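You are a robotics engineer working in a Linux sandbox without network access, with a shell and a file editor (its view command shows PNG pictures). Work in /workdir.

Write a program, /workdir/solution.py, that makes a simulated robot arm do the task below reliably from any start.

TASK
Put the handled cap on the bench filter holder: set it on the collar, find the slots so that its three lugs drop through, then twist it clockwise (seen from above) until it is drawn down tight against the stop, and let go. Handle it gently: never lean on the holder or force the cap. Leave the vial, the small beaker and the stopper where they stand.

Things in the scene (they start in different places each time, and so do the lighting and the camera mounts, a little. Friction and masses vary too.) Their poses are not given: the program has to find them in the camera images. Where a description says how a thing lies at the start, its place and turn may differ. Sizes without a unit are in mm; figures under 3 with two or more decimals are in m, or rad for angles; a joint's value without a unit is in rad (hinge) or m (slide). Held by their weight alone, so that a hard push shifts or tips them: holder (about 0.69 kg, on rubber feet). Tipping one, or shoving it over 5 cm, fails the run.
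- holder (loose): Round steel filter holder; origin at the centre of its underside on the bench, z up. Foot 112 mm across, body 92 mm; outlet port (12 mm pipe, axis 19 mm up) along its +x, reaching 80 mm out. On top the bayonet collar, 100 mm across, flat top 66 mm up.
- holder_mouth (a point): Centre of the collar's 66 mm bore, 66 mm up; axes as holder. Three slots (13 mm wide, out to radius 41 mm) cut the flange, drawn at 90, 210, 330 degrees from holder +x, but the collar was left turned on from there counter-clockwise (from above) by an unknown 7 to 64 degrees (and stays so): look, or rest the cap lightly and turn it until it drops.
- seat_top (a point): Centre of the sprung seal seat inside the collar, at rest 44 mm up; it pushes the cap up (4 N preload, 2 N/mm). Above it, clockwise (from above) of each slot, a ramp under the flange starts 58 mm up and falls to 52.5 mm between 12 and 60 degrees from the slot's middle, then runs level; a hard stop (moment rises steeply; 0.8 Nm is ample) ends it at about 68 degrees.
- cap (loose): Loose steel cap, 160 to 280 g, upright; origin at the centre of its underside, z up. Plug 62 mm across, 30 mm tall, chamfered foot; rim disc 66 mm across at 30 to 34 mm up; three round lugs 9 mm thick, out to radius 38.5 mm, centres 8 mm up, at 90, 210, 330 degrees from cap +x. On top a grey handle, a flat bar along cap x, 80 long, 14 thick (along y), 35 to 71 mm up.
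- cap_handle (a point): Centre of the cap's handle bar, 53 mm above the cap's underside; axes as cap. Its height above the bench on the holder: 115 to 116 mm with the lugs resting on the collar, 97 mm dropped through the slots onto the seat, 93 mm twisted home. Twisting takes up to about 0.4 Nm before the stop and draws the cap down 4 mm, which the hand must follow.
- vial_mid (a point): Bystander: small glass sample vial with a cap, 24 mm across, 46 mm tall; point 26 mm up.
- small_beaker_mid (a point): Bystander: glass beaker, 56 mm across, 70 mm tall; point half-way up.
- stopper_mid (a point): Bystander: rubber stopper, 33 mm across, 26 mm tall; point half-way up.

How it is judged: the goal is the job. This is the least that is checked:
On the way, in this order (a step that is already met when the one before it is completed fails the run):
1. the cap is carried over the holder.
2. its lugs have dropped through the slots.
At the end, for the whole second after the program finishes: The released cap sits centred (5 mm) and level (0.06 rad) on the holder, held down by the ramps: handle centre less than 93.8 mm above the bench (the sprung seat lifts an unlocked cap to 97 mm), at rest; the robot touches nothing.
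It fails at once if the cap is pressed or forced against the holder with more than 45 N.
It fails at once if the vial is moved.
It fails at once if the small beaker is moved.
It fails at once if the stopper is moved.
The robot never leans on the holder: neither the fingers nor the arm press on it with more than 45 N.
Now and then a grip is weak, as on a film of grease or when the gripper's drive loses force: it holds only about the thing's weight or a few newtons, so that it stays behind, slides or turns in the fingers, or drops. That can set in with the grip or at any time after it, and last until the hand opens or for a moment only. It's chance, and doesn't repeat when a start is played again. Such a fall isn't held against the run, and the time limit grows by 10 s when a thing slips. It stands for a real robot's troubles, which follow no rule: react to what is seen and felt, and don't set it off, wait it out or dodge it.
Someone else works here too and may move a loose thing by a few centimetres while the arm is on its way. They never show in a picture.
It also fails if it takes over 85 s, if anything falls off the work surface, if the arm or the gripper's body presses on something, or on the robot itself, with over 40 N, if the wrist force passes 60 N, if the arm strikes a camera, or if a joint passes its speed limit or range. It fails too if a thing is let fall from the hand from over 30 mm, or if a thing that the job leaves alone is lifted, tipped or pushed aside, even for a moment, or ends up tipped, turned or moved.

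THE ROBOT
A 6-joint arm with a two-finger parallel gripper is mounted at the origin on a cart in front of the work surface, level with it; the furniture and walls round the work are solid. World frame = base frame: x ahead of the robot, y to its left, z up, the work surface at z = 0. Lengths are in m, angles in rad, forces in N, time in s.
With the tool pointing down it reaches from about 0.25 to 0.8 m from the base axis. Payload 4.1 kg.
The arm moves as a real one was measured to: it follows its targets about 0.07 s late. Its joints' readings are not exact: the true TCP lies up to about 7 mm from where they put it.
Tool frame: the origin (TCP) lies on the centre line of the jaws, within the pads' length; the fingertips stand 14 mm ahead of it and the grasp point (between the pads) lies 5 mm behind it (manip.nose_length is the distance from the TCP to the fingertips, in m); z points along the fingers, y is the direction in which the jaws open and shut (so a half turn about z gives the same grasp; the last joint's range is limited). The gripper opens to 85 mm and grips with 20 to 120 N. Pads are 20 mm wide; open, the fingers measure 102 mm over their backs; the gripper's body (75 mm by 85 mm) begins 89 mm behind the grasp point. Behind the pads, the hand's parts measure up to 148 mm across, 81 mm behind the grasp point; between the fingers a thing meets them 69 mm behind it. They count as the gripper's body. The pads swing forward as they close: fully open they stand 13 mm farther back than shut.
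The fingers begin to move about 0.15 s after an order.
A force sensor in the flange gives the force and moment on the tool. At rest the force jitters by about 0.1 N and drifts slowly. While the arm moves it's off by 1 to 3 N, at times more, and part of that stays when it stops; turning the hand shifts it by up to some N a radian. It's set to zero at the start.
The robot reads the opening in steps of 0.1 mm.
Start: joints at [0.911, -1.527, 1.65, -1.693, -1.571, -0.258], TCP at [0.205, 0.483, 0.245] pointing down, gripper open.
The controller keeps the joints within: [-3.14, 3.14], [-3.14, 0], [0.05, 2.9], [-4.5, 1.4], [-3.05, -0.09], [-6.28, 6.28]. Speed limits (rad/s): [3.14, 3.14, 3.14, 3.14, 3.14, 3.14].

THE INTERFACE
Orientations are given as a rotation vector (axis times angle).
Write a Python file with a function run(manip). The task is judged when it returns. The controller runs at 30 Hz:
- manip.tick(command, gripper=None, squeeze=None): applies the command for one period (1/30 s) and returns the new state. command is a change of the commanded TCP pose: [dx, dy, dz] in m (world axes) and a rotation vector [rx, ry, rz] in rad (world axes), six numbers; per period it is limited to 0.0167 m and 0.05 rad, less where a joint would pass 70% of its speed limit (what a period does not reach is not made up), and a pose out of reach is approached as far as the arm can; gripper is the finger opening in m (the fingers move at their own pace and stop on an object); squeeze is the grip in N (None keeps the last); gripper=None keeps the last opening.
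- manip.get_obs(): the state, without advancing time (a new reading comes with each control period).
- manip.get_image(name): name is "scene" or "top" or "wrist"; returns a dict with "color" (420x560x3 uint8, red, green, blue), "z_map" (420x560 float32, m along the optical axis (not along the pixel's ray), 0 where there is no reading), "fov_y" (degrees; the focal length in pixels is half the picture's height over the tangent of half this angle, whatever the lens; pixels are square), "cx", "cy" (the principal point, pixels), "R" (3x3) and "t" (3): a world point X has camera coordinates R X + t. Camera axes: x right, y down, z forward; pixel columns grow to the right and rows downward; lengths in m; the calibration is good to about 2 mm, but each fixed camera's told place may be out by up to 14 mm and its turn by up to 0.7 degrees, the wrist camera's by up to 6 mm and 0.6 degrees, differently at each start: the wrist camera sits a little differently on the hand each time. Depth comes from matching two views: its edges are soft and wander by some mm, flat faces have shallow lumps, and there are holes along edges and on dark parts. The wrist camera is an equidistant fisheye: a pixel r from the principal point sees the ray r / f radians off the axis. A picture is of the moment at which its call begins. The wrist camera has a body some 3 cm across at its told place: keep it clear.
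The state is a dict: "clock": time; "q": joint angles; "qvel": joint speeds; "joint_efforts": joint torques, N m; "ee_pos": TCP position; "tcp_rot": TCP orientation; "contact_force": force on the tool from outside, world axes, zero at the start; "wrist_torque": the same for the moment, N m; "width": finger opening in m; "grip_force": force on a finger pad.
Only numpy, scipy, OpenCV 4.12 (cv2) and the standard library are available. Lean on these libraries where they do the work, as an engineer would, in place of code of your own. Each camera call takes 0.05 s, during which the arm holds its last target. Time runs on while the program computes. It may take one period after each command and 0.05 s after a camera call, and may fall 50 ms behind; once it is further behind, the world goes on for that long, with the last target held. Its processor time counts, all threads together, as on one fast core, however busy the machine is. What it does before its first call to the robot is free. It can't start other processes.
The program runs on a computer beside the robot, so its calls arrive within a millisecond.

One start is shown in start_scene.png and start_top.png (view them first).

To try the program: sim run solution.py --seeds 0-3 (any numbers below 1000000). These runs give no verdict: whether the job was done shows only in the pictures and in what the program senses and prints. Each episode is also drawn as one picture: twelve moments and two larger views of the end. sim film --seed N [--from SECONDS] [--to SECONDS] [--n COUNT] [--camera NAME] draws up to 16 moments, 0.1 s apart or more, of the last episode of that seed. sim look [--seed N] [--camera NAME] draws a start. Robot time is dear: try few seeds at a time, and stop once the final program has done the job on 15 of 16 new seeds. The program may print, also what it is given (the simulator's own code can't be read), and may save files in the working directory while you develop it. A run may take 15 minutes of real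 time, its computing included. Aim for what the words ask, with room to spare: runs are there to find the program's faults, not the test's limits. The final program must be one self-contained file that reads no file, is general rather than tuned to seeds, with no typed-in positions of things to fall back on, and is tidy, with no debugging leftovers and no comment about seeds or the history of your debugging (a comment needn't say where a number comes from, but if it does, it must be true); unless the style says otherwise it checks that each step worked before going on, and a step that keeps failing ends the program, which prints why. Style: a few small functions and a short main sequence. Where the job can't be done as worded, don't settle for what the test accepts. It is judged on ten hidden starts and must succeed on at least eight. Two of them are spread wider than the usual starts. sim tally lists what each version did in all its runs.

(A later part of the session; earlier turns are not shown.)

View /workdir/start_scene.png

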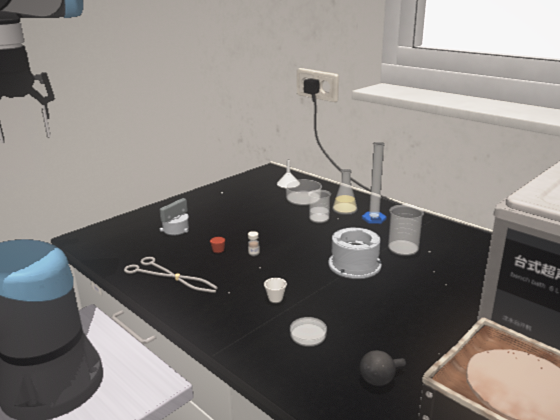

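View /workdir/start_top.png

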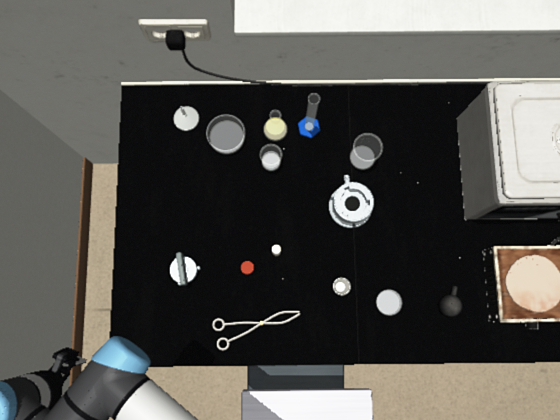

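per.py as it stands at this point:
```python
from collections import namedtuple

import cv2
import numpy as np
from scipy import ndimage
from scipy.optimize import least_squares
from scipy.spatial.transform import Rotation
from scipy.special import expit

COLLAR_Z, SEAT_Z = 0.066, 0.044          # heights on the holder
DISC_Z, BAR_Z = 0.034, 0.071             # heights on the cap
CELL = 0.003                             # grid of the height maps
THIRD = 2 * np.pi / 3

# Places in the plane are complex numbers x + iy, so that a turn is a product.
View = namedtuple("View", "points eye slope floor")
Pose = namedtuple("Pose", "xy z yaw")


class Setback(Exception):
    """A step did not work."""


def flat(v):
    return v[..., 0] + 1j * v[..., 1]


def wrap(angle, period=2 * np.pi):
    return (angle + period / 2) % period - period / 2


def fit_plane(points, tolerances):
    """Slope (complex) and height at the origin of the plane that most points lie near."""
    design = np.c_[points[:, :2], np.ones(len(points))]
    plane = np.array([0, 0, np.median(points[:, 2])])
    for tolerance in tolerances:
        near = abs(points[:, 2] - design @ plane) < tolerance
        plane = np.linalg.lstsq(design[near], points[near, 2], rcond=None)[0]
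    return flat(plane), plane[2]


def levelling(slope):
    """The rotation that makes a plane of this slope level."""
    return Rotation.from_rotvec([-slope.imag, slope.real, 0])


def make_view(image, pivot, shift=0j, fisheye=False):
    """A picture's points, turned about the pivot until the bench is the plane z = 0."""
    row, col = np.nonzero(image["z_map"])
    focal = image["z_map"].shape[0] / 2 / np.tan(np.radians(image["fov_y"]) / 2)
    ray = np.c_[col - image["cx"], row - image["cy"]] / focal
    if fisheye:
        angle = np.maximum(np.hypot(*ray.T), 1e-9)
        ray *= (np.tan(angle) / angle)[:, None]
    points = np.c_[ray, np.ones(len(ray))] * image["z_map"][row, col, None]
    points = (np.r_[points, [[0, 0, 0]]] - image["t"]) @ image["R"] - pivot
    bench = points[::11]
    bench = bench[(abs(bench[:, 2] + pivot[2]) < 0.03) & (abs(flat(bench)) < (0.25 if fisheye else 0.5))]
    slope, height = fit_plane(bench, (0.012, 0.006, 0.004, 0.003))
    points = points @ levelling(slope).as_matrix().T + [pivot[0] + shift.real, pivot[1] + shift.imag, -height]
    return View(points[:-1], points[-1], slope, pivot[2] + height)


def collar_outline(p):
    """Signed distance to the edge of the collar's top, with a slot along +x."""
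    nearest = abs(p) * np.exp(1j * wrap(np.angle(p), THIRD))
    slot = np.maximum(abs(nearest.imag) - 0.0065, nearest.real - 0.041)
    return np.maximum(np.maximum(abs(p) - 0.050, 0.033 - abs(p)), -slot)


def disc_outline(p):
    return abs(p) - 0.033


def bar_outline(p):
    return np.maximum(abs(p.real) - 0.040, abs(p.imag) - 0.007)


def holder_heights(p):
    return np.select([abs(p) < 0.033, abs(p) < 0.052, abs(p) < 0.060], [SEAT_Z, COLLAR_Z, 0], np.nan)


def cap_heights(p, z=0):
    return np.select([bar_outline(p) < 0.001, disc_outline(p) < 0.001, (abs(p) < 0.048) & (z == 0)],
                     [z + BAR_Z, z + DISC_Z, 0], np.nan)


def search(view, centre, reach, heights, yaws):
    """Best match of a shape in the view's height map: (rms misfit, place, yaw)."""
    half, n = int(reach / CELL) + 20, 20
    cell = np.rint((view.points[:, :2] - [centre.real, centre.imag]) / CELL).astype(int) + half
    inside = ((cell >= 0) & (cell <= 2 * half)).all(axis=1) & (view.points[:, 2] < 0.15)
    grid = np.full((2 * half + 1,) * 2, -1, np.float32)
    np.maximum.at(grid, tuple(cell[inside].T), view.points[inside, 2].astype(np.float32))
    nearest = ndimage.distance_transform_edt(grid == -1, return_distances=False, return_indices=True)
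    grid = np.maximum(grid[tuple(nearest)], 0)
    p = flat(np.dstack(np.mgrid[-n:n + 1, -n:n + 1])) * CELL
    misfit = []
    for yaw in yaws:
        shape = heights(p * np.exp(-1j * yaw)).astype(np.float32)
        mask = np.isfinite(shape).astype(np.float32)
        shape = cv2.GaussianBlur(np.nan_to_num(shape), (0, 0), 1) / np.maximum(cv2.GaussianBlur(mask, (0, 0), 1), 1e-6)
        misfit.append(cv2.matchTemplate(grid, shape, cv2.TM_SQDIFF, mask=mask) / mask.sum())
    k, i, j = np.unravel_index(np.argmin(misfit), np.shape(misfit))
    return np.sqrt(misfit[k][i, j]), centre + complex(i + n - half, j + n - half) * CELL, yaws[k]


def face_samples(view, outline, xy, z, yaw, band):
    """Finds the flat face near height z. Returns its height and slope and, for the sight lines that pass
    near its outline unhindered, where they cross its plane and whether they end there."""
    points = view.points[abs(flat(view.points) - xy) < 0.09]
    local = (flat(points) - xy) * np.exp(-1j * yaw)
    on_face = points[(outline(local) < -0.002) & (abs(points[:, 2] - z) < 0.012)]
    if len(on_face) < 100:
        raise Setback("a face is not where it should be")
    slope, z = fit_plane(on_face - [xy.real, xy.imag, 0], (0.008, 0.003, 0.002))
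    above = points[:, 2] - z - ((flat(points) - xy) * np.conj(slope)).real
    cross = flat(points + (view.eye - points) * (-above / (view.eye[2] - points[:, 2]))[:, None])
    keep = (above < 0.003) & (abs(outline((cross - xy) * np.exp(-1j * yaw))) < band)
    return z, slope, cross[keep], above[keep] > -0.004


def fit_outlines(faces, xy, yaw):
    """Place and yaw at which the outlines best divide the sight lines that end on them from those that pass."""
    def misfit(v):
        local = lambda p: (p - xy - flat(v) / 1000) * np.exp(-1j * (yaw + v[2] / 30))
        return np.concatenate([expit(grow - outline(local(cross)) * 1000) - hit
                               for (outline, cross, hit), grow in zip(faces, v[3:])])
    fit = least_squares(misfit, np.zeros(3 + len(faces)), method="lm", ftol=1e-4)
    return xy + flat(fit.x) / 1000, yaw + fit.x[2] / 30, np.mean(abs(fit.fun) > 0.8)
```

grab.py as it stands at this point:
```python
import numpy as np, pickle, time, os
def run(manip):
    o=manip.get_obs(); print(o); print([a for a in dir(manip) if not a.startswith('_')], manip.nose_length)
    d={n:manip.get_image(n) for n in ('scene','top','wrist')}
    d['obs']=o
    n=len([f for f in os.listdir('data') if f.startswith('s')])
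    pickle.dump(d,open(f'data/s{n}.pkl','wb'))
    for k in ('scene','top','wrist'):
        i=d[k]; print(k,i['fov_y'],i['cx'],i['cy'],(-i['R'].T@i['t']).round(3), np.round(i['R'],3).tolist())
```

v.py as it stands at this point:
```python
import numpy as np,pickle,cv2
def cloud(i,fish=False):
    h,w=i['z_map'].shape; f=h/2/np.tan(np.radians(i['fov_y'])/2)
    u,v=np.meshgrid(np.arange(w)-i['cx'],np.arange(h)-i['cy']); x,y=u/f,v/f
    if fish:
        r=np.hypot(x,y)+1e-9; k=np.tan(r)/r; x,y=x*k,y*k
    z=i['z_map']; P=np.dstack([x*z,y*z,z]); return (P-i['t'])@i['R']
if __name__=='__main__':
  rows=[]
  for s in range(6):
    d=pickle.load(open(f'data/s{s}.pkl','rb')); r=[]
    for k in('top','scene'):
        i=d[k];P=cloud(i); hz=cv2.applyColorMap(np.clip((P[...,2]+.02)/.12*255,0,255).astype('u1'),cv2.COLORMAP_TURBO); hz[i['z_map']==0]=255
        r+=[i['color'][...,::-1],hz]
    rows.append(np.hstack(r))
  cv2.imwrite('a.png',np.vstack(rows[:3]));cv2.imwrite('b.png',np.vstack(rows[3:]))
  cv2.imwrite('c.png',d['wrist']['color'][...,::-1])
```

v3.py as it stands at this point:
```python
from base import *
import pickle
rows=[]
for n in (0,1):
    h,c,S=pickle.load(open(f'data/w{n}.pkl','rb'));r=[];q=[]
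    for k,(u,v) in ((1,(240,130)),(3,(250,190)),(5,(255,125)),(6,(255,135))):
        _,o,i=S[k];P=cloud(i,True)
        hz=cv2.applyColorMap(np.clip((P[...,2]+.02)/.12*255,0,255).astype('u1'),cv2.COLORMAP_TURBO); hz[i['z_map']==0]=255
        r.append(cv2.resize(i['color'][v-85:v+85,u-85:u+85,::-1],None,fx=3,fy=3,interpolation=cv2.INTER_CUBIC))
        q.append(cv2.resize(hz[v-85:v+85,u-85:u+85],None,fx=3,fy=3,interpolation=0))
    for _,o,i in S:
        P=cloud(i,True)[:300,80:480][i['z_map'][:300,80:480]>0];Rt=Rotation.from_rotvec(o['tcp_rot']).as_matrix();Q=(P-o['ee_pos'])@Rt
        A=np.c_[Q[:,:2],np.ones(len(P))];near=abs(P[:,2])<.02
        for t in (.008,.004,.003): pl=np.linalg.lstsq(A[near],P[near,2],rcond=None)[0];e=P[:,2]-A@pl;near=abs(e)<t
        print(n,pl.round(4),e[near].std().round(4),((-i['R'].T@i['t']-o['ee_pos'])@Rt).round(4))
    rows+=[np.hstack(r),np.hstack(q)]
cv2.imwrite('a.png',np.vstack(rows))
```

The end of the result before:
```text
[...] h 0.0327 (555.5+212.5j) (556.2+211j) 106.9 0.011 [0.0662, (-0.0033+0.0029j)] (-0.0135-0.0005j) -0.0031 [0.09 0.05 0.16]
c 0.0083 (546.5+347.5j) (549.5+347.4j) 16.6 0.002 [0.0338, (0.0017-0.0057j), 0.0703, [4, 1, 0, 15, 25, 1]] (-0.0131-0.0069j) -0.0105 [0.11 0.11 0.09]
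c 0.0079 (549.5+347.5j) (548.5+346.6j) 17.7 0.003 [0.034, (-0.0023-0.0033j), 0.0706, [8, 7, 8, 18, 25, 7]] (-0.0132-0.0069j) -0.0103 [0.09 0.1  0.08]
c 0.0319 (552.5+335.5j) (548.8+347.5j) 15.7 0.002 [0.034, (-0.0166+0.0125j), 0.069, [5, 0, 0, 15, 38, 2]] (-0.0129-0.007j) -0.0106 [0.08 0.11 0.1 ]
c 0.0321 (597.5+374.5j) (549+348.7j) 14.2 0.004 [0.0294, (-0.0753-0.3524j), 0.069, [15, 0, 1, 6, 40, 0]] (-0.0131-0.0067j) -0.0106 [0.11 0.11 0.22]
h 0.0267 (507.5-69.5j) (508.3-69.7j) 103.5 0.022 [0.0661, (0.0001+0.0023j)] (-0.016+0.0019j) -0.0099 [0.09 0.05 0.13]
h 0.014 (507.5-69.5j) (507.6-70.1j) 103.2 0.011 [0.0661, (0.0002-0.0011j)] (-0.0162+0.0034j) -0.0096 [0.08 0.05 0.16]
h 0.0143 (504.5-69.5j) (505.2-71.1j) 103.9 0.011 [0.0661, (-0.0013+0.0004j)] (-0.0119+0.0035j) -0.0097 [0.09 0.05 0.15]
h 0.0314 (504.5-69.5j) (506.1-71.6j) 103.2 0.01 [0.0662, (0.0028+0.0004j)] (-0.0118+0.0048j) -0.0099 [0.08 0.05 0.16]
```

```bash
cd /workdir; cat > solution.py <<'E'
"""Fits the bayonet cap on the filter holder.

The top camera finds both things roughly. The wrist camera's depth, levelled on the bench, gives
their places, the lugs and the slots. The cap is lowered and twisted under force control.
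Places in the plane are complex numbers x + iy, so that a turn is a product.
"""
from collections import namedtuple

import cv2
import numpy as np
from scipy import ndimage
from scipy.optimize import least_squares
from scipy.spatial.transform import Rotation
from scipy.special import expit

COLLAR_Z, SEAT_Z, HOME_Z = 0.066, 0.044, 0.040   # collar's top; cap's underside on the seat and twisted home
DISC_Z, BAR_Z, BAR_WIDTH = 0.034, 0.071, 0.014   # on the cap
THIRD = 2 * np.pi / 3                            # from one lug or slot to the next
GRIP_Z = 0.058                                   # TCP above the cap's underside
CARRY_Z = 0.095                                  # cap's underside while it is carried
LOOK_Z = 0.19                                    # TCP while the empty hand looks and travels
OPENING, SQUEEZE = 0.045, 80
STOP_MOMENT = 0.55
CELL, DT = 0.003, 1 / 30
ATTEMPTS = 5

View = namedtuple("View", "points eye slope")
Pose = namedtuple("Pose", "xy z yaw tilt")       # z of the underside, yaw of a lug or slot


class Setback(Exception):
    """A step did not work."""


def require(condition, why):
    if not condition:
        raise Setback(why)


def flat(v):
    return v[..., 0] + 1j * v[..., 1]


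def turn(angle):
    return np.exp(1j * angle)


def nearest(angle, to, period):
    """The angle, changed by whole periods to lie nearest another."""
    return to + (angle - to + period / 2) % period - period / 2


def levelling(slope):
    """The rotation that makes a plane of this slope level."""
    return Rotation.from_rotvec([-slope.imag, slope.real, 0])


# ---------------------------------------------------------------- seeing

def collar_outline(p):
    """Signed distance from the edge of the collar's top, with a slot along +x."""
    q = abs(p) * turn(nearest(np.angle(p), 0, THIRD))
    slot = np.maximum(abs(q.imag) - 0.0065, q.real - 0.041)
    return np.maximum(abs(abs(p) - 0.0415) - 0.0085, -slot)


def disc_outline(p):
    return abs(p) - 0.033


def bar_outline(p):
    return np.maximum(abs(p.real) - 0.040, abs(p.imag) - BAR_WIDTH / 2)


def holder_heights(p):
    return np.select([abs(p) < 0.033, abs(p) < 0.052, abs(p) < 0.060], [SEAT_Z, COLLAR_Z, 0], np.nan)


def cap_heights(p, z=0):
    return np.select([bar_outline(p) < 0.001, disc_outline(p) < 0.001, abs(p) < 0.048],
                     [z + BAR_Z, z + DISC_Z, COLLAR_Z if z else 0], np.nan)


def fit_plane(points, tolerances):
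    """Slope and height at the origin of the plane that most of the points lie near."""
    design = np.c_[points[:, :2], np.ones(len(points))]
    plane = np.array([0, 0, np.median(points[:, 2])])
    for tolerance in tolerances:
        near = abs(points[:, 2] - design @ plane) < tolerance
        plane = np.linalg.lstsq(design[near], points[near, 2], rcond=None)[0]
    return flat(plane), plane[2]


def make_view(image, pivot, reach, shift=0j, fisheye=False):
    """A picture's points, turned about the pivot and raised until the bench is the plane z = 0."""
    row, col = np.nonzero(image["z_map"])
    focal = image["z_map"].shape[0] / 2 / np.tan(np.radians(image["fov_y"]) / 2)
    ray = np.c_[col - image["cx"], row - image["cy"]] / focal
    if fisheye:
        angle = np.maximum(np.hypot(*ray.T), 1e-9)
        ray *= (np.tan(angle) / angle)[:, None]
    points = np.c_[ray, np.ones(len(ray))] * image["z_map"][row, col, None]
    points = points[np.r_[:len(points)]]
    points = (np.r_[points, [[0, 0, 0]]] - image["t"]) @ image["R"] - pivot
    some = points[::11]
    bench = some[(abs(some[:, 2] + pivot[2]) < 0.03) & (abs(flat(some)) < reach)]
    slope, height = fit_plane(bench, (0.012, 0.006, 0.004, 0.003))
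    points = points @ levelling(slope).as_matrix().T + [pivot[0] + shift.real, pivot[1] + shift.imag, -height]
    return View(points[:-1], points[-1], slope), pivot[2] + height


def search(view, centre, reach, shapes):
    """Best match in the view's height map among {key: heights}: (rms misfit, place, key)."""
    n = 20
    half = int(reach / CELL) + n
    cell = np.rint((view.points[:, :2] - [centre.real, centre.imag]) / CELL).astype(int) + half
    inside = ((cell >= 0) & (cell <= 2 * half)).all(axis=1) & (view.points[:, 2] < 0.16)
    grid = np.full((2 * half + 1,) * 2, -1, np.float32)
    np.maximum.at(grid, tuple(cell[inside].T), view.points[inside, 2].astype(np.float32))
    seen = np.float32(grid > -1)
    grid = np.maximum(grid, 0)
    p = flat(np.dstack(np.mgrid[-n:n + 1, -n:n + 1])) * CELL
    slide = lambda a, b: cv2.matchTemplate(a, b, cv2.TM_CCORR)
    best = []
    for key, heights in shapes.items():
        shape = np.float32(heights(p))
        mask = np.float32(np.isfinite(shape))
        shape = mask * cv2.blur(np.nan_to_num(shape), (3, 3)) / np.maximum(cv2.blur(mask, (3, 3)), 1e-6)
        count = slide(seen, mask)
        squares = slide(grid ** 2, mask) - 2 * slide(grid, shape) + slide(seen, shape ** 2)
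        misfit = np.where(count > 0.55 * mask.sum(), squares / np.maximum(count, 1), 1)
        i, j = np.unravel_index(misfit.argmin(), misfit.shape)
        best.append((np.sqrt(abs(misfit[i, j])), centre + complex(i + n - half, j + n - half) * CELL, key))
    return min(best, key=lambda match: match[0])


def search_cap(view, centre, reach, levels=(0,)):
    shapes = {(z, yaw): lambda p, z=z, yaw=yaw: cap_heights(p * turn(-yaw), z)
              for z in levels for yaw in np.radians(np.arange(0, 180, 10))}
    misfit, xy, (z, yaw) = search(view, centre, reach, shapes)
    print("   search cap", misfit, xy, z, yaw)
    return xy, z, yaw


def search_holder(view, centre, reach):
    r = search(view, centre, reach, {0: holder_heights})
    print("   search holder", r)
    return r[1]


def find_face(view, outline, xy, z, yaw, band):
    """Height and slope of a flat face near height z and, for the sight lines that pass near its
    outline, where they cross its plane and whether they end there."""
    points = view.points[abs(flat(view.points) - xy) < 0.11] - [xy.real, xy.imag, 0]
    face = points[(outline(flat(points) * turn(-yaw)) < -0.002) & (abs(points[:, 2] - z) < 0.015)]
    require(len(face) > 100, "nothing is where it was expected")
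    slope, z = fit_plane(face, (0.008, 0.004, 0.002, 0.002))
    eye = view.eye - [xy.real, xy.imag, 0]
    above, eye_above = (p[..., 2] - z - (flat(p) * np.conj(slope)).real for p in (points, eye))
    cross = flat(points + (points - eye) * (above / (eye_above - above))[:, None])
    keep = (above < 0.003) & (abs(outline(cross * turn(-yaw))) < band)
    return z, slope, (outline, xy + cross[keep], above[keep] > -0.004)


def fit_outlines(faces, xy, yaw):
    """Place and yaw at which the outlines best part the sight lines that end on them from the rest."""
    def misfit(v):
        return np.concatenate([expit(grow - 1000 * outline((cross - xy - flat(v) / 1000) * turn(-yaw - v[2] / 30))) - hit
                               for (outline, cross, hit), grow in zip(faces, v[3:])])
    fit = least_squares(misfit, np.zeros(3 + len(faces)), method="lm", ftol=1e-4)
    print("   fit", fit.x.round(2), np.mean(abs(fit.fun) > 0.8).round(3))
    require(np.mean(abs(fit.fun) > 0.8) < 0.08 and abs(fit.x[3:]).max() < 3, "the outline seen does not fit")
    return xy + flat(fit.x) / 1000, yaw + fit.x[2] / 30


def fit_holder(view, xy, yaw=None):
    if yaw is None:
        _, _, (_, cross, hit) = find_face(view, collar_outline, xy, COLLAR_Z, 0, 0.008)
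        wrong = lambda a: np.sum((collar_outline((cross[::3] - xy) * turn(-a)) < 0) != hit[::3])
        yaw = min(np.radians(np.arange(0, 120, 5)), key=wrong)
    z, slope, face = find_face(view, collar_outline, xy, COLLAR_Z, yaw, 0.006)
    xy, yaw = fit_outlines([face], xy, yaw)
    return Pose(xy, z - COLLAR_Z, yaw, slope)


def fit_cap(view, xy, z, yaw):
    """The cap's pose from a rough one in which yaw is the bar's direction."""
    for band in (0.009, 0.005):
        disc_z, slope, disc = find_face(view, disc_outline, xy, z + DISC_Z, yaw, band)
        z = disc_z - DISC_Z
        _, _, bar = find_face(view, bar_outline, xy - slope * (BAR_Z - DISC_Z), z + BAR_Z, yaw, band)
        xy, yaw = fit_outlines([disc, (bar[0], bar[1] + slope * (BAR_Z - DISC_Z), bar[2])], xy, yaw)
    low = flat(view.points[abs(view.points[:, 2] - z - 0.011) < 0.004]) - xy
    lug_points = lambda a: sum(np.sum(abs(low - 0.036 * turn(a + k * THIRD)) < 0.004) for k in range(3))
    print("   lugs", lug_points(yaw + np.pi / 2), lug_points(yaw - np.pi / 2))
    return Pose(xy, z, max(yaw + np.pi / 2, yaw - np.pi / 2, key=lug_points), slope)


# ---------------------------------------------------------------- moving

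class Arm:
    """The hand, kept upright, with its commanded place, height above the bench and yaw."""

    def __init__(self, manip):
        self.manip, self.state = manip, manip.get_obs()
        self.position = np.array(self.state["ee_pos"])
        self.rotation = Rotation.from_rotvec(self.state["tcp_rot"])
        self.xy, self.z = flat(self.position), self.position[2]
        self.yaw = np.angle(flat(self.rotation.apply([1, 0, 0])))
        self.floor, self.lean = 0.0, 0j              # the bench's height and slope in the arm's readings
        self.eye_shift = self.eye_slope = None       # the wrist camera's errors, in the hand's axes
        self.holding = False
        self.tare()

    def step(self, dxy=0j, dz=0.0, dyaw=0.0, **grip):
        self.xy, self.z, self.yaw = self.xy + dxy, self.z + dz, self.yaw + dyaw
        position = np.array([self.xy.real, self.xy.imag, self.z])
        rotation = levelling(-self.lean) * Rotation.from_euler("xz", [np.pi, self.yaw])
        self.state = self.manip.tick(np.r_[position - self.position, (rotation * self.rotation.inv()).as_rotvec()], **grip)
        self.position, self.rotation = position, rotation
        if self.holding:
            require(abs(self.state["width"] - BAR_WIDTH) < 0.003, "the cap slipped in the fingers")

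    def wait(self, seconds, **grip):
        for _ in range(round(seconds / DT)):
            self.step(**grip)

    def tare(self):
        self.zero = np.r_[self.state["contact_force"], self.state["wrist_torque"]]

    @property
    def load(self):
        """Force and moment on the hand since the last tare."""
        return np.r_[self.state["contact_force"], self.state["wrist_torque"]] - self.zero

    @property
    def height(self):
        return self.z - self.floor

    def move(self, xy=None, height=None, yaw=None, speed=0.35, limit=20):
        """A smooth straight move, broken off if the hand bumps into something."""
        dxy = 0j if xy is None else xy - self.xy
        dz = 0.0 if height is None else height - self.height
        dyaw = 0.0 if yaw is None else yaw - self.yaw
        distance = np.hypot(abs(dxy), dz)
        seconds = max(np.pi / 2 * distance / speed, np.pi / 2 * abs(dyaw) / 1.4, 2 * np.sqrt(distance), 0.2)
        self.tare()
        for share in np.diff(-np.cos(np.linspace(0, np.pi, int(seconds / DT) + 2))) / 2:
            self.step(share * dxy, share * dz, share * dyaw)
            require(np.linalg.norm(self.load[:3]) < limit, "the hand bumped into something")

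    def press(self, push, rate=0.0, speed=0.008):
        """One period of pressing down with a set force and turning, giving way to side forces."""
        side, dz = flat(self.load), 0.0015 * (self.load[2] - push)
        side *= max(0, 1 - 3 / max(abs(side), 1e-9))
        self.step(0.0007 * side * DT, np.clip(dz, -speed, 0.02) * DT, rate * DT)

    def look(self):
        self.wait(0.25)
        shift = (self.eye_shift or 0j) * turn(self.yaw)
        view, self.floor = make_view(self.manip.get_image("wrist"), self.state["ee_pos"], 0.25, shift, fisheye=True)
        if self.eye_slope is not None:
            self.lean = view.slope - self.eye_slope * turn(self.yaw)
        return view


# ---------------------------------------------------------------- the job

def survey(manip):
    """Rough places of the holder and the cap, and the direction of the cap's bar."""
    middle = 0.55 + 0j
    view, _ = make_view(manip.get_image("top"), np.array([middle.real, middle.imag, 0]), 0.5)
    xy, _, bar = search_cap(view, middle, 0.5)
    return search_holder(view, middle, 0.5), xy, bar


def calibrate(arm, xy, bar):
    """Looks at the cap with the hand at three yaws: what turns with the hand is the camera's error."""
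    last = nearest(bar, np.angle(xy), np.pi)
    yaws = last + np.sign(arm.yaw - last) * np.radians([150, 75, 0])
    seen = []
    for yaw in yaws:
        arm.move(xy, LOOK_Z, yaw)
        view = arm.look()
        seen.append([fit_cap(view, *search_cap(view, xy, 0.08)).xy, view.slope])
    (_, turning), residual, *_ = np.linalg.lstsq(np.c_[np.ones(3), turn(yaws)], np.array(seen), rcond=None)
    print("calib", np.round(seen, 4), turning, np.sqrt(residual))
    require(np.sqrt(residual[0]) < 0.002, "the cap moved while it was looked at")
    arm.eye_shift, arm.eye_slope = -turning[0], turning[1]


def grasp(arm, xy):
    arm.move(xy, LOOK_Z)
    view = arm.look()
    cap = fit_cap(view, *search_cap(view, xy, 0.08))
    print(cap)
    yaw = nearest(cap.yaw + np.pi / 2, arm.yaw, np.pi)
    arm.move(cap.xy, cap.z + BAR_Z + 0.025, yaw)
    cap = fit_cap(arm.look(), cap.xy, cap.z, yaw)
    print(cap)
    arm.move(cap.xy, cap.z + GRIP_Z, nearest(cap.yaw + np.pi / 2, arm.yaw, np.pi), speed=0.06, limit=10)
    arm.wait(0.9, gripper=0, squeeze=SQUEEZE)
    arm.holding = True
    return cap


def run(manip):
    arm = Arm(manip)
    holder_xy, cap_xy, bar = survey(manip)
    arm.step(gripper=OPENING)
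    for _ in range(3):
        try:
            calibrate(arm, cap_xy, bar)
            break
        except Setback as why:
            print(why)
    cap = grasp(arm, cap_xy)
    arm.move(height=CARRY_Z + GRIP_Z)
    cap = fit_cap(arm.look(), arm.xy, arm.height - GRIP_Z, arm.yaw)
    print("held", cap, cap.xy - arm.xy, arm.height - cap.z, arm.lean)
    lug = cap.yaw - arm.yaw
    yaw = np.angle(holder_xy)
    arm.move(holder_xy - 0.08 * turn(yaw), yaw=yaw)
    view = arm.look()
    holder = fit_holder(view, search_holder(view, holder_xy, 0.08))
    print(holder)
    arm.move(holder.xy, yaw=nearest(holder.yaw - lug, yaw + 0.5, THIRD))
    arm.move(height=COLLAR_Z + 0.012 + GRIP_Z)
    view = arm.look()
    holder = fit_holder(view, holder.xy, holder.yaw)
    cap = fit_cap(view, arm.xy, arm.height - GRIP_Z, arm.yaw)
    print(holder, cap, cap.xy - arm.xy, arm.height - cap.z, arm.lean, nearest(cap.yaw - holder.yaw, 0, THIRD))
    hang = arm.height - cap.z
    arm.move(arm.xy + holder.xy - cap.xy, COLLAR_Z + 0.003 + hang)
    arm.wait(0.3)
    arm.tare()
    print("T0", arm.state["clock"], arm.z, arm.height - hang)
    for _ in range(150):
        arm.press(8)
    if arm.height - hang < 0.05:
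        y0 = arm.yaw
        while y0 - arm.yaw < np.radians(80) and arm.load[5] < STOP_MOMENT:
            arm.press(10, -0.3 if y0 - arm.yaw < 0.95 else -0.08)
        print("turned", np.degrees(y0 - arm.yaw), arm.height - hang)
    arm.wait(0.3)
    arm.holding = False
    arm.wait(0.8, gripper=OPENING)
    arm.move(height=0.15)
    view = arm.look()
    print(fit_cap(view, arm.xy, HOME_Z, arm.yaw), fit_holder(view, holder.xy, holder.yaw))
E
cat > mk.py <<'E'
# builds dev.py = solution.py + logging wrapper (+ optional patch file)
import sys
src=open('solution.py').read()
for a in sys.argv[1:]:
    old,new=a.split('=>'); assert old in src,old; src=src.replace(old,new)
open('dev.py','w').write(src+'''

_run=run
def run(manip):
    import pickle,os,traceback,time
    L=[];I=[]
    class M:
        nose_length=manip.nose_length
        def get_obs(s): return manip.get_obs()
        def tick(s,c,**k):
            o=manip.tick(c,**k);L.append((o,np.array(c),k));return o
        def get_image(s,n):
            i=manip.get_image(n);I.append((n,manip.get_obs(),i));return i
    try: _run(M())
    except Exception: print(traceback.format_exc())
    finally:
        n='data/r%08x.pkl'%int.from_bytes(os.urandom(4),'big'); print('LOG',n); pickle.dump((L,I),open(n,'wb'))
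''')
E
cat > plot.py <<'E'
import sys,pickle,numpy as np,cv2
from scipy.spatial.transform import Rotation
L,I=pickle.load(open(sys.argv[1],'rb'));t0,t1=float(sys.argv[2]),float(sys.argv[3]);st=int(sys.argv[4]) if len(sys.argv)>4 else 3
S=[l for l in L if t0<=l[0]['clock']<=t1];o0=S[0][0]
for o,c,k in S[::st]:
    R=Rotation.from_rotvec(o['tcp_rot']).as_matrix()
    print('%.2f'%o['clock'],np.round((o['ee_pos']-o0['ee_pos'])*1e3,2),'%.1f'%np.degrees(np.arctan2(R[1,0],R[0,0])),np.round(o['contact_force']-o0['contact_force'],1),np.round(o['wrist_torque']-o0['wrist_torque'],2),'%.1f %.0f'%(o['width']*1e3,o['grip_force']))
E
cat > t2.py <<'E'
from solution import *
import pickle,time
for s in range(6):
    d=pickle.load(open(f'data/s{s}.pkl','rb'))
    class M:
        def get_image(s,n): return d[n]
    t=time.process_time();survey(M());print(time.process_time()-t)
for n in (0,1):
    h,c,S=pickle.load(open(f'data/w{n}.pkl','rb'))
    for k,o,i in S:
        v,_=make_view(i,o['ee_pos'],.25,fisheye=True)
        try: print(k,fit_holder(v,search_holder(v,flat(h[0]),.08)) if k=='h' else fit_cap(v,*search_cap(v,flat(c[0]),.08)))
        except Setback as e: print(k,e)
E
python3 t2.py
```

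```text
   search cap 0.00868176 (0.553+0.321j) 0 1.0471975511965976
   search holder (np.float32(0.009947034), (0.5770000000000001-0.009000000000000001j), 0)
0.473310196
   search cap 0.008713564 (0.502-0.048j) 0 1.3962634015954636
   search holder (np.float32(0.010113974), (0.562+0.20400000000000001j), 0)
0.47169681600000013
   search cap 0.009123238 (0.631+0.201j) 0 1.3962634015954636
   search holder (np.float32(0.010316349), (0.544-0.009000000000000001j), 0)
0.4537350579999999
   search cap 0.009571206 (0.541-0.07200000000000001j) 0 0.3490658503988659
   search holder (np.float32(0.01020326), (0.631+0.267j), 0)
0.48862169600000005
   search cap 0.008915013 (0.661+0.042j) 0 0.5235987755982988
   search holder (np.float32(0.010258765), (0.556+0.12j), 0)
0.46250044400000023
   search cap 0.009306376 (0.544+0.36j) 0 0.3490658503988659
   search holder (np.float32(0.009463821), (0.49900000000000005-0.063j), 0)
0.4565808170000003
   search cap 0.010286416 (0.48349999999999993-0.015499999999999986j) 0 1.2217304763960306
   fit [ 3.1   3.38  2.68 -1.8  -1.38] 0.006
   fit [ 0.08 -0.03 -0.02 -1.82 -1.38] 0.007
   lugs 37 8
c Pose(xy=np.complex128(0.48667894429134295-0.012146600606105043j), z=np.float64(-5.154770338011705e-05), yaw=np.float64(2.8812423892496195), tilt=np.complex128(0.0006247501076777175+0.0034201411669775375j))
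   search cap 0.009862083 (0.48649999999999993-0.012499999999999983j) 0 1.2217304763960306
   fit [ 0.68  0.64  2.48 -1.7  -1.24] 0.003
   fit [ 0.02 -0.03  0.   -1.7  -1.28] 0.005
   lugs 58 8
c Pose(xy=np.complex128(0.4871942237122856-0.011886452157932402j), z=np.float64(-4.675601352015918e-05), yaw=np.float64(2.8751664674099184), tilt=np.complex128(0.003794835321262682-0.0015197442870435035j))
   search cap 0.02351807 (0.42649999999999993-0.10849999999999999j) 0 1.0471975511965976
c nothing is where it was expected
   search cap 0.026376983 (0.48949999999999994+0.017500000000000016j) 0 1.3962634015954636
   fit [ -3.55 -30.21  -2.53  -0.93  -0.88] 0.0
   fit [ 0.17  1.1  -0.25 -1.44 -1.13] 0.002
   lugs 72 5
c Pose(xy=np.complex128(0.48611832580818537-0.011613343471031184j), z=np.float64(-6.463279731982324e-05), yaw=np.float64(2.874597981755285), tilt=np.complex128(7.684710026831799e-05+0.005556734919031095j))
   search holder (np.float32(0.027946558), np.complex128(0.5555+0.21250000000000002j), 0)
   fit [ 0.84  1.06 -1.26 -0.98] 0.02
h Pose(xy=np.complex128(0.5563419305078914+0.21356173522233532j), z=np.float64(9.977645614940578e-05), yaw=np.float64(1.8777859528576388), tilt=np.complex128(-0.0013557676743764981+0.0004441745539920938j))
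   search holder (np.float32(0.01261132), np.complex128(0.5555+0.21250000000000002j), 0)
   fit [ 1.54  0.01  0.9  -1.07] 0.014
h Pose(xy=np.complex128(0.5570399519327127+0.2125138545944547j), z=np.float64(0.00012177609918884169), yaw=np.float64(1.8625215307338283), tilt=np.complex128(0.0010419270184988628-0.0019466943155705824j))
   search holder (np.float32(0.014653521), np.complex128(0.5555+0.20950000000000002j), 0)
   fit [-0.24  1.    1.21 -0.96] 0.016
h Pose(xy=np.complex128(0.5552623571767158+0.21049690399198398j), z=np.float64(7.05252504203252e-05), yaw=np.float64(1.872921177476279), tilt=np.complex128(-0.0002340611251891625+0.00012881510057852208j))
   search holder (np.float32(0.029402163), np.complex128(0.5555+0.21250000000000002j), 0)
   fit [ 0.75 -1.5   0.99 -1.04] 0.01
h Pose(xy=np.complex128(0.556245994734157+0.211004426189812j), z=np.float64(0.00016479812312907016), yaw=np.float64(1.8657222499335575), tilt=np.complex128(-0.003228076450801839+0.002913866127841086j))
   search cap 0.009609605 (0.5465000000000001+0.34750000000000003j) 0 0.3490658503988659
   fit [ 3.07 -0.21 -1.77 -1.92 -2.04] 0.004
   fit [ 0.06 -0.02  0.01 -1.92 -2.02] 0.005
   lugs 5 37
c Pose(xy=np.complex128(0.5496253522950344+0.3472706946697641j), z=np.float64(-0.0002750976740710995), yaw=np.float64(-1.280406649276219), tilt=np.complex128(-0.005301575305018461-0.005821167860395986j))
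   search cap 0.007437686 (0.5495000000000001+0.34750000000000003j) 0 0.3490658503988659
   fit [-1.04 -0.93 -1.2  -1.65 -1.43] 0.002
   fit [-0.02  0.01 -0.   -1.64 -1.44] 0.004
   lugs 20 43
c Pose(xy=np.complex128(0.548436469548153+0.34658079339052983j), z=np.float64(3.3812533538936373e-05), yaw=np.float64(-1.261755533597459), tilt=np.complex128(3.0260264828999847e-05-0.0015019952288396338j))
   search cap 0.026664304 (0.4775000000000001+0.28150000000000003j) 0 0.6981317007977318
c nothing is where it was expected
   search cap 0.032307915 (0.4655000000000001+0.4045j) 0 2.6179938779914944
c nothing is where it was expected
   search holder (np.float32(0.02914957), np.complex128(0.5075000000000001-0.0695j), 0)
   fit [ 0.85 -0.22 -0.8  -1.17] 0.022
h Pose(xy=np.complex128(0.5083469961468873-0.06972270900164428j), z=np.float64(0.0001383723081802707), yaw=np.float64(1.8058577295206948), tilt=np.complex128(0.00014881950554467192+0.0022479444247690827j))
   search holder (np.float32(0.012594898), np.complex128(0.5075000000000001-0.0695j), 0)
   fit [ 0.14 -0.58 -0.93 -1.19] 0.01
h Pose(xy=np.complex128(0.5076374117756471-0.07007646998136964j), z=np.float64(9.654621962708332e-05), yaw=np.float64(1.801434926395506), tilt=np.complex128(0.00018819874174359842-0.0009420913449316864j))
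   search holder (np.float32(0.012840006), np.complex128(0.5045000000000001-0.0695j), 0)
   fit [ 0.73 -1.61 -0.59 -1.16] 0.011
h Pose(xy=np.complex128(0.5052314402477535-0.07111292111988436j), z=np.float64(9.127537361086624e-05), yaw=np.float64(1.8129440502798129), tilt=np.complex128(-0.0013485857315446111+0.0004925376301874174j))
   search holder (np.float32(0.031147357), np.complex128(0.5045000000000001-0.0695j), 0)
   fit [ 1.58 -2.09 -0.97 -1.08] 0.01
h Pose(xy=np.complex128(0.5060769947804272-0.07158927742997946j), z=np.float64(0.0001863553412429081), yaw=np.float64(1.8003416252202011), tilt=np.complex128(0.002720289743893585+0.0004814851238918866j))
```

```bash
cd /workdir; python3 mk.py; sim run dev.py --seeds 0
```

```text
seed 0: ran (12.25 s, 0.75 s of it while the program computed)
  peaks (forces smoothed over 0.04 s; joint_speed as a share of its limit): {'wrist_N': 6.14, 'joint_speed': 0.43}
  printed:
       search cap 0.010714349 (0.631+0.198j) 0 1.3962634015954636
       search holder (np.float32(0.009772103), (0.547-0.012j), 0)
       search cap 0.024108278 (0.613+0.189j) 0 1.9198621771937625
       fit [  6.07   9.89 -11.84  -2.25  -1.28] 0.001
       fit [ 0.11 -0.44 -0.25 -2.29 -1.38] 0.004
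       lugs 36 1
       search cap 0.024897084 (0.619+0.198j) 0 1.5707963267948966
       fit [ 2.12 -3.55 -1.47 -2.6  -1.45] 0.005
       fit [ 0.24 -0.05 -0.01 -2.67 -1.55] 0.008
       lugs 47 0
       search cap 0.024325717 (0.625+0.195j) 0 1.5707963267948966
       fit [-0.59  0.45 -1.83 -2.12 -1.5 ] 0.004
       fit [-0.03 -0.02 -0.03 -2.13 -1.48] 0.006
       lugs 34 5
    calib [[ 0.6192+0.1984j -0.003 -0.0003j]
     [ 0.6214+0.1944j -0.0126+0.0033j]
     [ 0.6244+0.1954j -0.0188-0.0058j]] [-0.00163978-0.00268324j -0.00203215+0.00843932j] [0.00067798 0.000296  ]
       search cap 0.01895509 (0.622+0.195j) 0 1.5707963267948966
       fit [ 0.04  2.52 -1.6  -2.02 -1.51] 0.003
       fit [-0.01  0.   -0.   -2.02 -1.52] 0.004
       lugs 29 2
    Pose(xy=np.complex128(0.6220281000624538+0.19751993357590278j), z=np.float64(-0.0004943107697317831), yaw=np.float64(3.088090924742617), tilt=np.complex128(2.9252191283431844e-05-0.0009043730786677182j))
       fit [-0.86  0.14 -0.42 -1.48 -1.18] 0.003
       fit [-0.04 -0.01 -0.01 -1.47 -1.15] 0.005
       lugs 62 7
    Pose(xy=np.complex128(0.6211227501694306+0.19765235706375847j), z=np.float64(-0.0004329300825411317), yaw=np.float64(3.07389430206228), tilt=np.complex128(-0.0019945861815054778-0.005713439491026866j))
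    Traceback (most recent call last):
      File "/workdir/dev.py", line 364, in run
        try: _run(M())
             ~~~~^^^^^
      File "/workdir/dev.py", line 318, in run
        arm.move(height=CARRY_Z + GRIP_Z)
        ~~~~~~~~^^^^^^^^^^^^^^^^^^^^^^^^^
      File "/workdir/dev.py", line 249, in move
        self.step(share * dxy, share * dz, share * dyaw)
        ~~~~~~~~~^^^^^^^^^^^^^^^^^^^^^^^^^^^^^^^^^^^^^^^
      File "/workdir/dev.py", line 222, in step
        require(abs(self.state["width"] - BAR_WIDTH) < 0.003, "the cap slipped in the fingers")
        ~~~~~~~^^^^^^^^^^^^^^^^^^^^^^^^^^^^^^^^^^^^^^^^^^^^^^^^^^^^^^^^^^^^^^^^^^^^^^^^^^^^^^^^
      File "/workdir/dev.py", line 37, in require
        raise Setback(why)
    program.Setback: the cap slipped in the fingers
    
    LOG data/r0b53f8e5.pkl
seed 0 drawn, picture: /workdir/pics/film_9_0.png
1 run
```

```bash
cd /workdir; python3 plot.py data/r0b53f8e5.pkl 9.8 13 1; cat > im.py <<'E'
import sys,pickle
from solution import *
L,I=pickle.load(open(sys.argv[1],'rb'));T=[]
for n,o,i in I:
    if n!='wrist':continue
    z=i['z_map'];hz=cv2.applyColorMap(np.clip((z-.12)/.26*255,0,255).astype('u1'),cv2.COLORMAP_TURBO);hz[z==0]=255
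    im=np.hstack([i['color'][20:340,130:400,::-1],hz[20:340,130:400]]).copy();cv2.putText(im,'%.1f'%o['clock'],(5,20),0,.7,(0,255,0),2);T.append(im)
if len(sys.argv)>2:T=T[int(sys.argv[2]):][:16]
while len(T)%4:T.append(T[0]*0)
cv2.imwrite('a.png',np.vstack([np.hstack(T[k:k+4]) for k in range(0,len(T),4)]))
E
python3 im.py data/r0b53f8e5.pkl
```

View /workdir/a.png

```text
9.82 [0. 0. 0.] 86.2 [0. 0. 0.] [0. 0. 0.] 45.1 0
9.85 [-0.07  0.   -1.35] 86.2 [-0.   0.   0.6] [-0.01 -0.01  0.  ] 45.1 0
9.88 [-0.1   0.   -2.53] 86.2 [-0.9 -0.8 -0.2] [-0.01  0.02  0.  ] 45.1 0
9.92 [-0.14  0.02 -3.55] 86.2 [-0.6 -0.3  0.7] [-0.02  0.03  0.01] 45.1 0
9.95 [-0.15  0.01 -4.36] 86.2 [-0.7 -0.5  0.3] [-0.03  0.    0.01] 45.1 0
9.98 [-0.18  0.02 -5.02] 86.1 [-0.9 -0.8 -0.2] [-0.03  0.02  0.01] 45.1 0
10.02 [-0.19  0.01 -5.48] 86.1 [-1.7 -0.7 -0.3] [-0.02  0.03  0.01] 45.1 0
10.05 [-0.2   0.01 -5.75] 86.1 [-1.4 -0.2 -0.5] [0.   0.02 0.01] 45.1 0
10.08 [-0.2   0.02 -5.86] 86.1 [-0.9  0.2 -0.3] [0.   0.03 0.01] 45.1 0
10.12 [-0.18  0.02 -5.87] 86.1 [-0.6 -0.2  0.1] [0.   0.01 0.  ] 45.1 0
10.15 [-0.16  0.03 -5.86] 86.1 [-0.8 -0.  -0. ] [0.01 0.02 0.  ] 45.1 0
10.18 [-0.15  0.03 -5.84] 86.1 [-0.7 -0.1 -0.3] [0.01 0.01 0.  ] 43.6 0
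10.22 [-0.13  0.02 -5.83] 86.1 [-0.9 -0.2 -0.1] [-0.01  0.02  0.  ] 39.0 0
10.25 [-0.14  0.04 -5.82] 86.1 [-1.1 -0.2  0.3] [0.01 0.02 0.01] 34.0 0
10.28 [-0.14  0.03 -5.82] 86.1 [-0.5  0.2 -0.1] [-0.01  0.02  0.01] 29.1 0
10.32 [-0.14  0.03 -5.82] 86.1 [-0.9 -0.4 -0.1] [-0.    0.03  0.  ] 24.1 0
10.35 [-0.14  0.03 -5.82] 86.1 [-0.8 -0.3 -0.1] [-0.01  0.01  0.01] 19.1 0
10.38 [-0.13  0.03 -5.8 ] 86.1 [-1.7 -0.4  1.7] [0.   0.38 0.03] 14.1 1
10.42 [-0.01  0.07 -5.55] 86.1 [-3.8 -0.5  9.6] [-0.13  1.05  0.02] 10.1 65
10.45 [ 0.05  0.09 -5.4 ] 86.1 [-1.3  0.4  2.9] [0.07 0.19 0.02] 9.1 81
10.48 [ 0.05  0.08 -5.42] 86.1 [-1.2  0.2  4.1] [0.01 0.3  0.01] 9.1 81
10.52 [ 0.04  0.08 -5.43] 86.1 [-1.4  0.4  3.9] [0.03 0.29 0.02] 9.1 81
10.55 [ 0.05  0.08 -5.42] 86.1 [-1.2  0.4  3.9] [0.02 0.29 0.02] 9.1 81
10.58 [ 0.05  0.08 -5.41] 86.1 [-1.3  0.2  3.8] [0.02 0.28 0.02] 9.1 81
10.62 [ 0.06  0.08 -5.42] 86.1 [-1.5  0.3  4.2] [0.02 0.3  0.02] 9.1 81
10.65 [ 0.05  0.08 -5.42] 86.1 [-1.3  0.4  4.1] [0.01 0.29 0.02] 9.1 81
10.68 [ 0.05  0.08 -5.41] 86.1 [-1.2  0.4  3.9] [0.02 0.27 0.02] 9.1 81
10.72 [ 0.06  0.08 -5.41] 86.1 [-1.4  0.3  4.1] [0.03 0.28 0.01] 9.1 81
10.75 [ 0.06  0.07 -5.41] 86.1 [-1.8  0.5  3.9] [0.01 0.28 0.01] 9.1 81
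10.78 [ 0.05  0.08 -5.43] 86.1 [-1.5 -0.   4. ] [0.02 0.28 0.01] 9.1 81
10.82 [ 0.05  0.08 -5.41] 86.1 [-1.5  0.3  3.8] [0.02 0.28 0.02] 9.1 81
10.85 [ 0.05  0.08 -5.42] 86.1 [-1.5  0.3  3.8] [0.02 0.29 0.02] 9.1 81
10.88 [ 0.05  0.08 -5.42] 86.1 [-1.5  0.3  4.3] [0.01 0.29 0.02] 9.1 81
10.92 [ 0.05  0.08 -5.43] 86.1 [-1.3  0.3  4. ] [0.01 0.29 0.03] 9.1 81
10.95 [ 0.04  0.09 -5.38] 86.1 [-0.7  0.4  2.4] [0.06 0.08 0.01] 9.1 81
```

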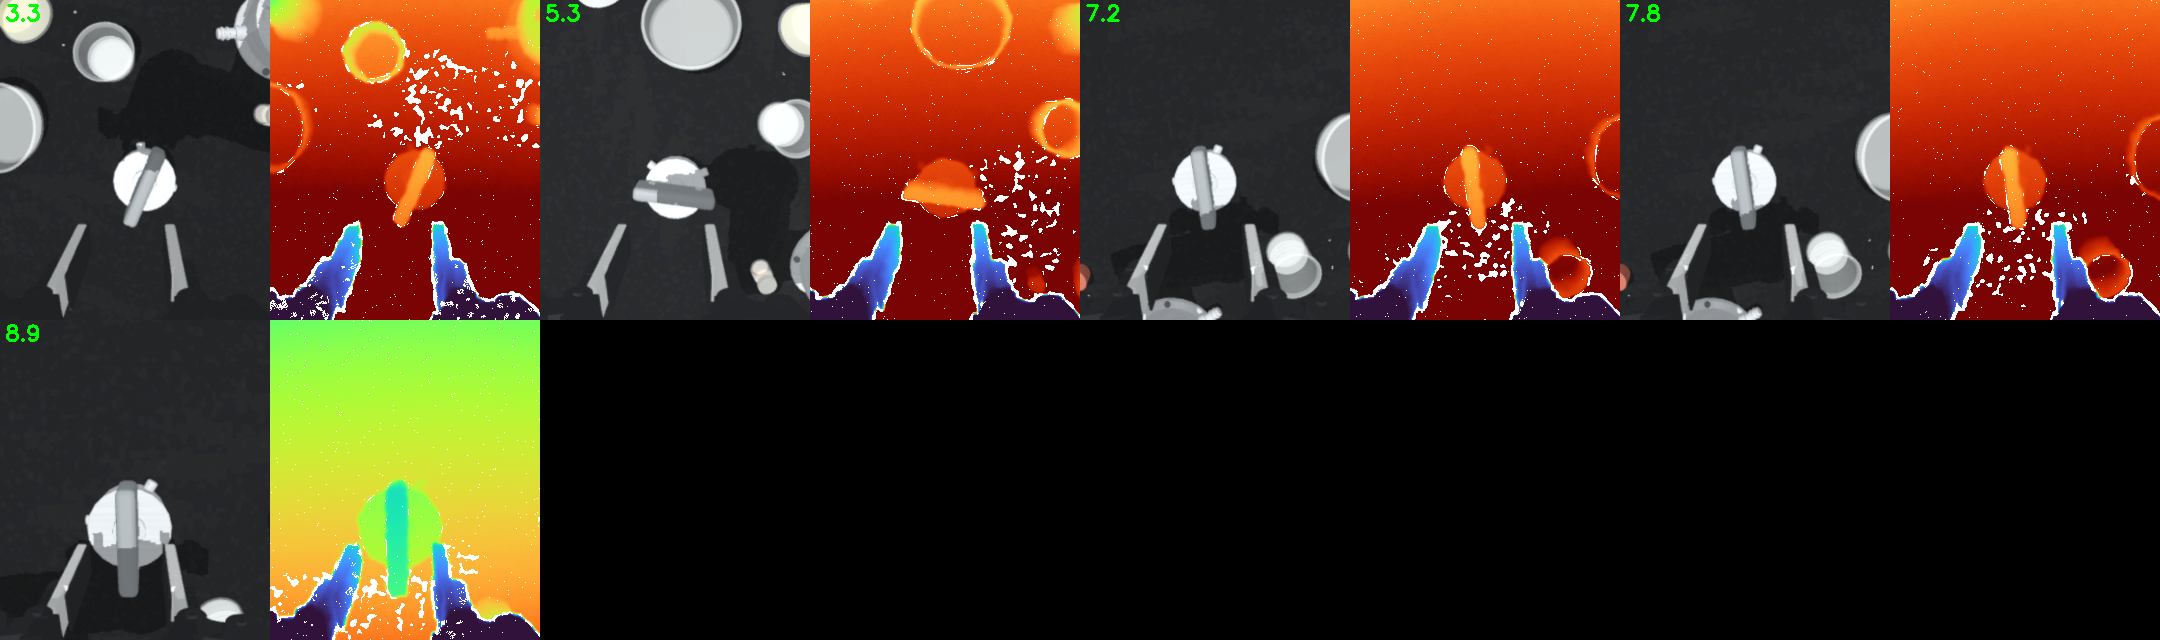

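```bash
cd /workdir; python3 - <<'E'
s=open('solution.py').read()
a=s.index("    half = int(reach / CELL) + n");b=s.index("    p = flat(np.dstack")
s=s[:a]+'''    half = int(reach / CELL) + n
    edges = np.arange(-half - 0.5, half + 1) * CELL
    x, y, z = view.points[(abs(flat(view.points) - centre) < half * CELL) & (view.points[:, 2] < 0.16)].T
    grid = binned_statistic_2d(x - centre.real, y - centre.imag, z, "median", [edges, edges]).statistic
    seen, grid = np.float32(np.isfinite(grid)), np.float32(np.nan_to_num(grid).clip(0))
'''+s[b:]
s=s.replace("from scipy import ndimage\n","").replace("import expit\n","import expit\nfrom scipy.stats import binned_statistic_2d\n")
s=s.replace("    points = points[np.r_[:len(points)]]\n","")
s=s.replace('abs(self.state["width"] - BAR_WIDTH) < 0.003','abs(self.state["width"] - self.holding) < 0.004').replace("arm.holding = True",'arm.holding = arm.state["width"]')
open('solution.py','w').write(s)
E
python3 t2.py | grep -v -e fit -e lugs | cut -c1-120; python3 mk.py; sim run dev.py --seeds 0
```

```text
   search cap 0.00840423 (0.553+0.321j) 0 1.0471975511965976
   search holder (np.float32(0.010172321), (0.5770000000000001-0.009000000000000001j), 0)
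0.594202141
   search cap 0.008689636 (0.502-0.048j) 0 1.3962634015954636
   search holder (np.float32(0.0102545945), (0.562+0.20400000000000001j), 0)
0.549864492
   search cap 0.008886832 (0.631+0.201j) 0 1.3962634015954636
   search holder (np.float32(0.009847106), (0.547-0.012j), 0)
0.512867688
   search cap 0.00933887 (0.541-0.075j) 0 0.3490658503988659
   search holder (np.float32(0.009949395), (0.631+0.267j), 0)
0.5183524770000001
   search cap 0.008939663 (0.661+0.039j) 0 0.5235987755982988
   search holder (np.float32(0.0104817785), (0.556+0.12j), 0)
0.4978749809999998
   search cap 0.00930517 (0.544+0.36j) 0 0.3490658503988659
   search holder (np.float32(0.009753289), (0.502-0.063j), 0)
0.4948003360000004
   search cap 0.0068071424 (0.48349999999999993-0.015499999999999986j) 0 1.2217304763960306
c Pose(xy=np.complex128(0.48667894429134295-0.012146600606105043j), z=np.float64(-5.154770338011705e-05), yaw=np.float64
   search cap 0.0074282894 (0.48349999999999993-0.012499999999999983j) 0 1.2217304763960306
c Pose(xy=np.complex128(0.48719105136168495-0.011885159094832065j), z=np.float64(-4.8522510508693106e-05), yaw=np.float6
   search cap 0.018550431 (0.42649999999999993-0.10849999999999999j) 0 1.0471975511965976
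c nothing is where it was expected
   search cap 0.019605342 (0.42649999999999993-0.10849999999999999j) 0 0.8726646259971648
c nothing is where it was expected
   search holder (np.float32(0.016294071), np.complex128(0.5555+0.20950000000000002j), 0)
h Pose(xy=np.complex128(0.5563518711309537+0.2135966689475777j), z=np.float64(0.00010588823193789787), yaw=np.float64(1.
   search holder (np.float32(0.011901296), np.complex128(0.5555+0.21250000000000002j), 0)
h Pose(xy=np.complex128(0.5570399519327127+0.2125138545944547j), z=np.float64(0.00012177609918884169), yaw=np.float64(1.
   search holder (np.float32(0.013941384), np.complex128(0.5555+0.20950000000000002j), 0)
h Pose(xy=np.complex128(0.5552623571767158+0.21049690399198398j), z=np.float64(7.05252504203252e-05), yaw=np.float64(1.8
   search holder (np.float32(0.017357796), np.complex128(0.5525+0.21250000000000002j), 0)
h Pose(xy=np.complex128(0.5562820833462133+0.21098664855612587j), z=np.float64(0.00019115631336746874), yaw=np.float64(1
   search cap 0.0066677923 (0.5465000000000001+0.34750000000000003j) 0 0.3490658503988659
c Pose(xy=np.complex128(0.5496253522950344+0.3472706946697641j), z=np.float64(-0.0002750976740710995), yaw=np.float64(-1
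   search cap 0.0063133 (0.5495000000000001+0.34750000000000003j) 0 0.3490658503988659
c Pose(xy=np.complex128(0.548436469548153+0.34658079339052983j), z=np.float64(3.3812533538936373e-05), yaw=np.float64(-1
   search cap 0.021663455 (0.4805000000000001+0.28150000000000003j) 0 0.6981317007977318
c nothing is where it was expected
   search cap 0.022020828 (0.4655000000000001+0.4045j) 0 2.9670597283903604
c nothing is where it was expected
   search holder (np.float32(0.018278189), np.complex128(0.5045000000000001-0.07250000000000001j), 0)
h Pose(xy=np.complex128(0.5084985594034395-0.0696399327183997j), z=np.float64(0.000138398567635728), yaw=np.float64(1.80
   search holder (np.float32(0.012111746), np.complex128(0.5075000000000001-0.0695j), 0)
h Pose(xy=np.complex128(0.5076374117756471-0.07007646998136964j), z=np.float64(9.654621962708332e-05), yaw=np.float64(1.
   search holder (np.float32(0.012308398), np.complex128(0.5045000000000001-0.0695j), 0)
h Pose(xy=np.complex128(0.5052314402477535-0.07111292111988436j), z=np.float64(9.127537361086624e-05), yaw=np.float64(1.
   search holder (np.float32(0.019261798), np.complex128(0.5045000000000001-0.0695j), 0)
h Pose(xy=np.complex128(0.5060769947804272-0.07158927742997946j), z=np.float64(0.0001863553412429081), yaw=np.float64(1.
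seed 0: ran (32.89 s, 0.82 s of it while the program computed)
  peaks (forces smoothed over 0.04 s; joint_speed as a share of its limit): {'wrist_N': 8.47, 'joint_speed': 0.43}
  printed:
       search cap 0.0103045795 (0.634+0.201j) 0 1.3962634015954636
       search holder (np.float32(0.0095262695), (0.547-0.012j), 0)
       search cap 0.007525784 (0.619+0.201j) 0 1.5707963267948966
       fit [ 0.4  -2.5  -1.36 -2.19 -1.46] 0.005
       fit [-0.01 -0.    0.02 -2.21 -1.47] 0.007
       lugs 41 6
       search cap 0.011458711 (0.616+0.192j) 0 1.3962634015954636
       fit [ 5.3   2.73  4.05 -2.4  -1.26] 0.005
       fit [ 0.16  0.02 -0.15 -2.44 -1.49] 0.004
       lugs 36 0
       search cap 0.009301128 (0.622+0.192j) 0 1.5707963267948966
       fit [ 2.4   3.68 -2.04 -2.02 -1.78] 0.004
       fit [ 0.15  0.02  0.09 -2.06 -1.83] 0.006
       lugs 27 3
    calib [[ 0.6194+0.1985j -0.003 -0.0004j]
     [ 0.6215+0.1948j -0.0124+0.0031j]
     [ 0.6245+0.1957j -0.0187-0.006j ]] [-0.00155722-0.00262478j -0.00205486+0.00841989j] [0.00050331 0.00052648]
       search cap 0.011339661 (0.619+0.192j) 0 1.5707963267948966
       fit [ 2.88  5.71 -1.59 -1.87 -1.69] 0.005
       fit [ 0.24 -0.01 -0.02 -1.9  -1.72] 0.009
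       lugs 28 3
    Pose(xy=np.complex128(0.6221143605239698+0.19770503597392103j), z=np.float64(-0.0005381690819940069), yaw=np.float64(3.087812682975391), tilt=np.complex128(-0.007382605318115842-0.000874589489208398j))
       fit [-0.88 -0.6  -0.06 -1.44 -1.13] 0.003
       fit [-0.05 -0.   -0.02 -1.45 -1.08] 0.004
       lugs 64 6
    Pose(xy=np.complex128(0.6211832133208608+0.1970985794743109j), z=np.float64(-0.00046999560494125764), yaw=np.float64(3.0852637572691757), tilt=np.complex128(-0.00199639368956842-0.004435648946087348j))
       fit [-0.38  0.24 -0.18 -1.93 -0.72] 0.01
       fit [ 0.   -0.    0.01 -1.93 -0.72] 0.017
       lugs 54 1
    held Pose(xy=np.complex128(0.6208041505305255+0.19733986763913342j), z=np.float64(0.0935331871023807), yaw=np.float64(3.079463872195975), tilt=np.complex128(-0.00522116915234332-0.0036963062092261745j)) (-0.0003790627903352828+0.00024128816482249515j) 0.0589425004845851 (-0.00978211469093367-0.006164347998499076j)
       search holder (np.float32(0.028332984), (0.538-0.015j), 0)
       fit [-5.53 -1.09  0.49 -1.24] 0.03
    Pose(xy=np.complex128(0.5324655644173187-0.01608747052324107j), z=np.float64(-0.0003481352335158311), yaw=np.float64(0.1910132594676457), tilt=np.complex128(0.0012301526317145559-0.0022991252955436303j))
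       fit [ 0.92 -0.07  0.81 -1.32] 0.02
       fit [-0.14  0.37 -0.28 -1.76 -0.7 ] 0.011
       fit [-0.01 -0.01 -0.01 -1.76 -0.7 ] 0.017
       lugs 78 2
    Pose(xy=np.complex128(0.5333840013118468-0.016161923317289877j), z=np.float64(-0.00041803180990998556), yaw=np.float64(0.21815882085899818), tilt=np.complex128(-0.00012755156602737512+0.0017129663319398608j)) Pose(xy=np.complex128(0.5323183051191185-0.015728397206215602j), z=np.float64(0.07754784025765128), yaw=np.float64(2.281335433730369), tilt=np.complex128(-0.005213447782906448+0.0010925398163549177j)) (-0.00014725929820014194+0.00035907331702547327j) 0.05888143412174708 (-0.012427080142450038-0.0006743904840670065j) -0.0312184895218246
    T0 15.825 0.12677522378211284 0.06899999999999999
    turned 80.0994997592892 0.03853275652427435
       fit [ 0.32  0.59  0.03 -0.65 -1.26] 0.009
       fit [ 0.01  0.02 -0.01 -0.65 -1.23] 0.009
       lugs 0 11
       fit [ 0.87 -1.85 -7.05 -1.27] 0.034
    Pose(xy=np.complex128(0.5345851748003937-0.019693457971511195j), z=np.float64(0.03983312976264976), yaw=np.float64(-2.247656330820985), tilt=np.complex128(-0.0017318113674552134+0.002197041834901159j)) Pose(xy=np.complex128(0.5342548481222045-0.018007036596936032j), z=np.float64(-0.0004490614516994007), yaw=np.float64(-0.016705748633420975), tilt=np.complex128(0.0033067780377574576-0.0013491767130313498j))
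    LOG data/r2e8eea4c.pkl
seed 0 drawn, picture: /workdir/pics/film_10_0.png
1 run
```

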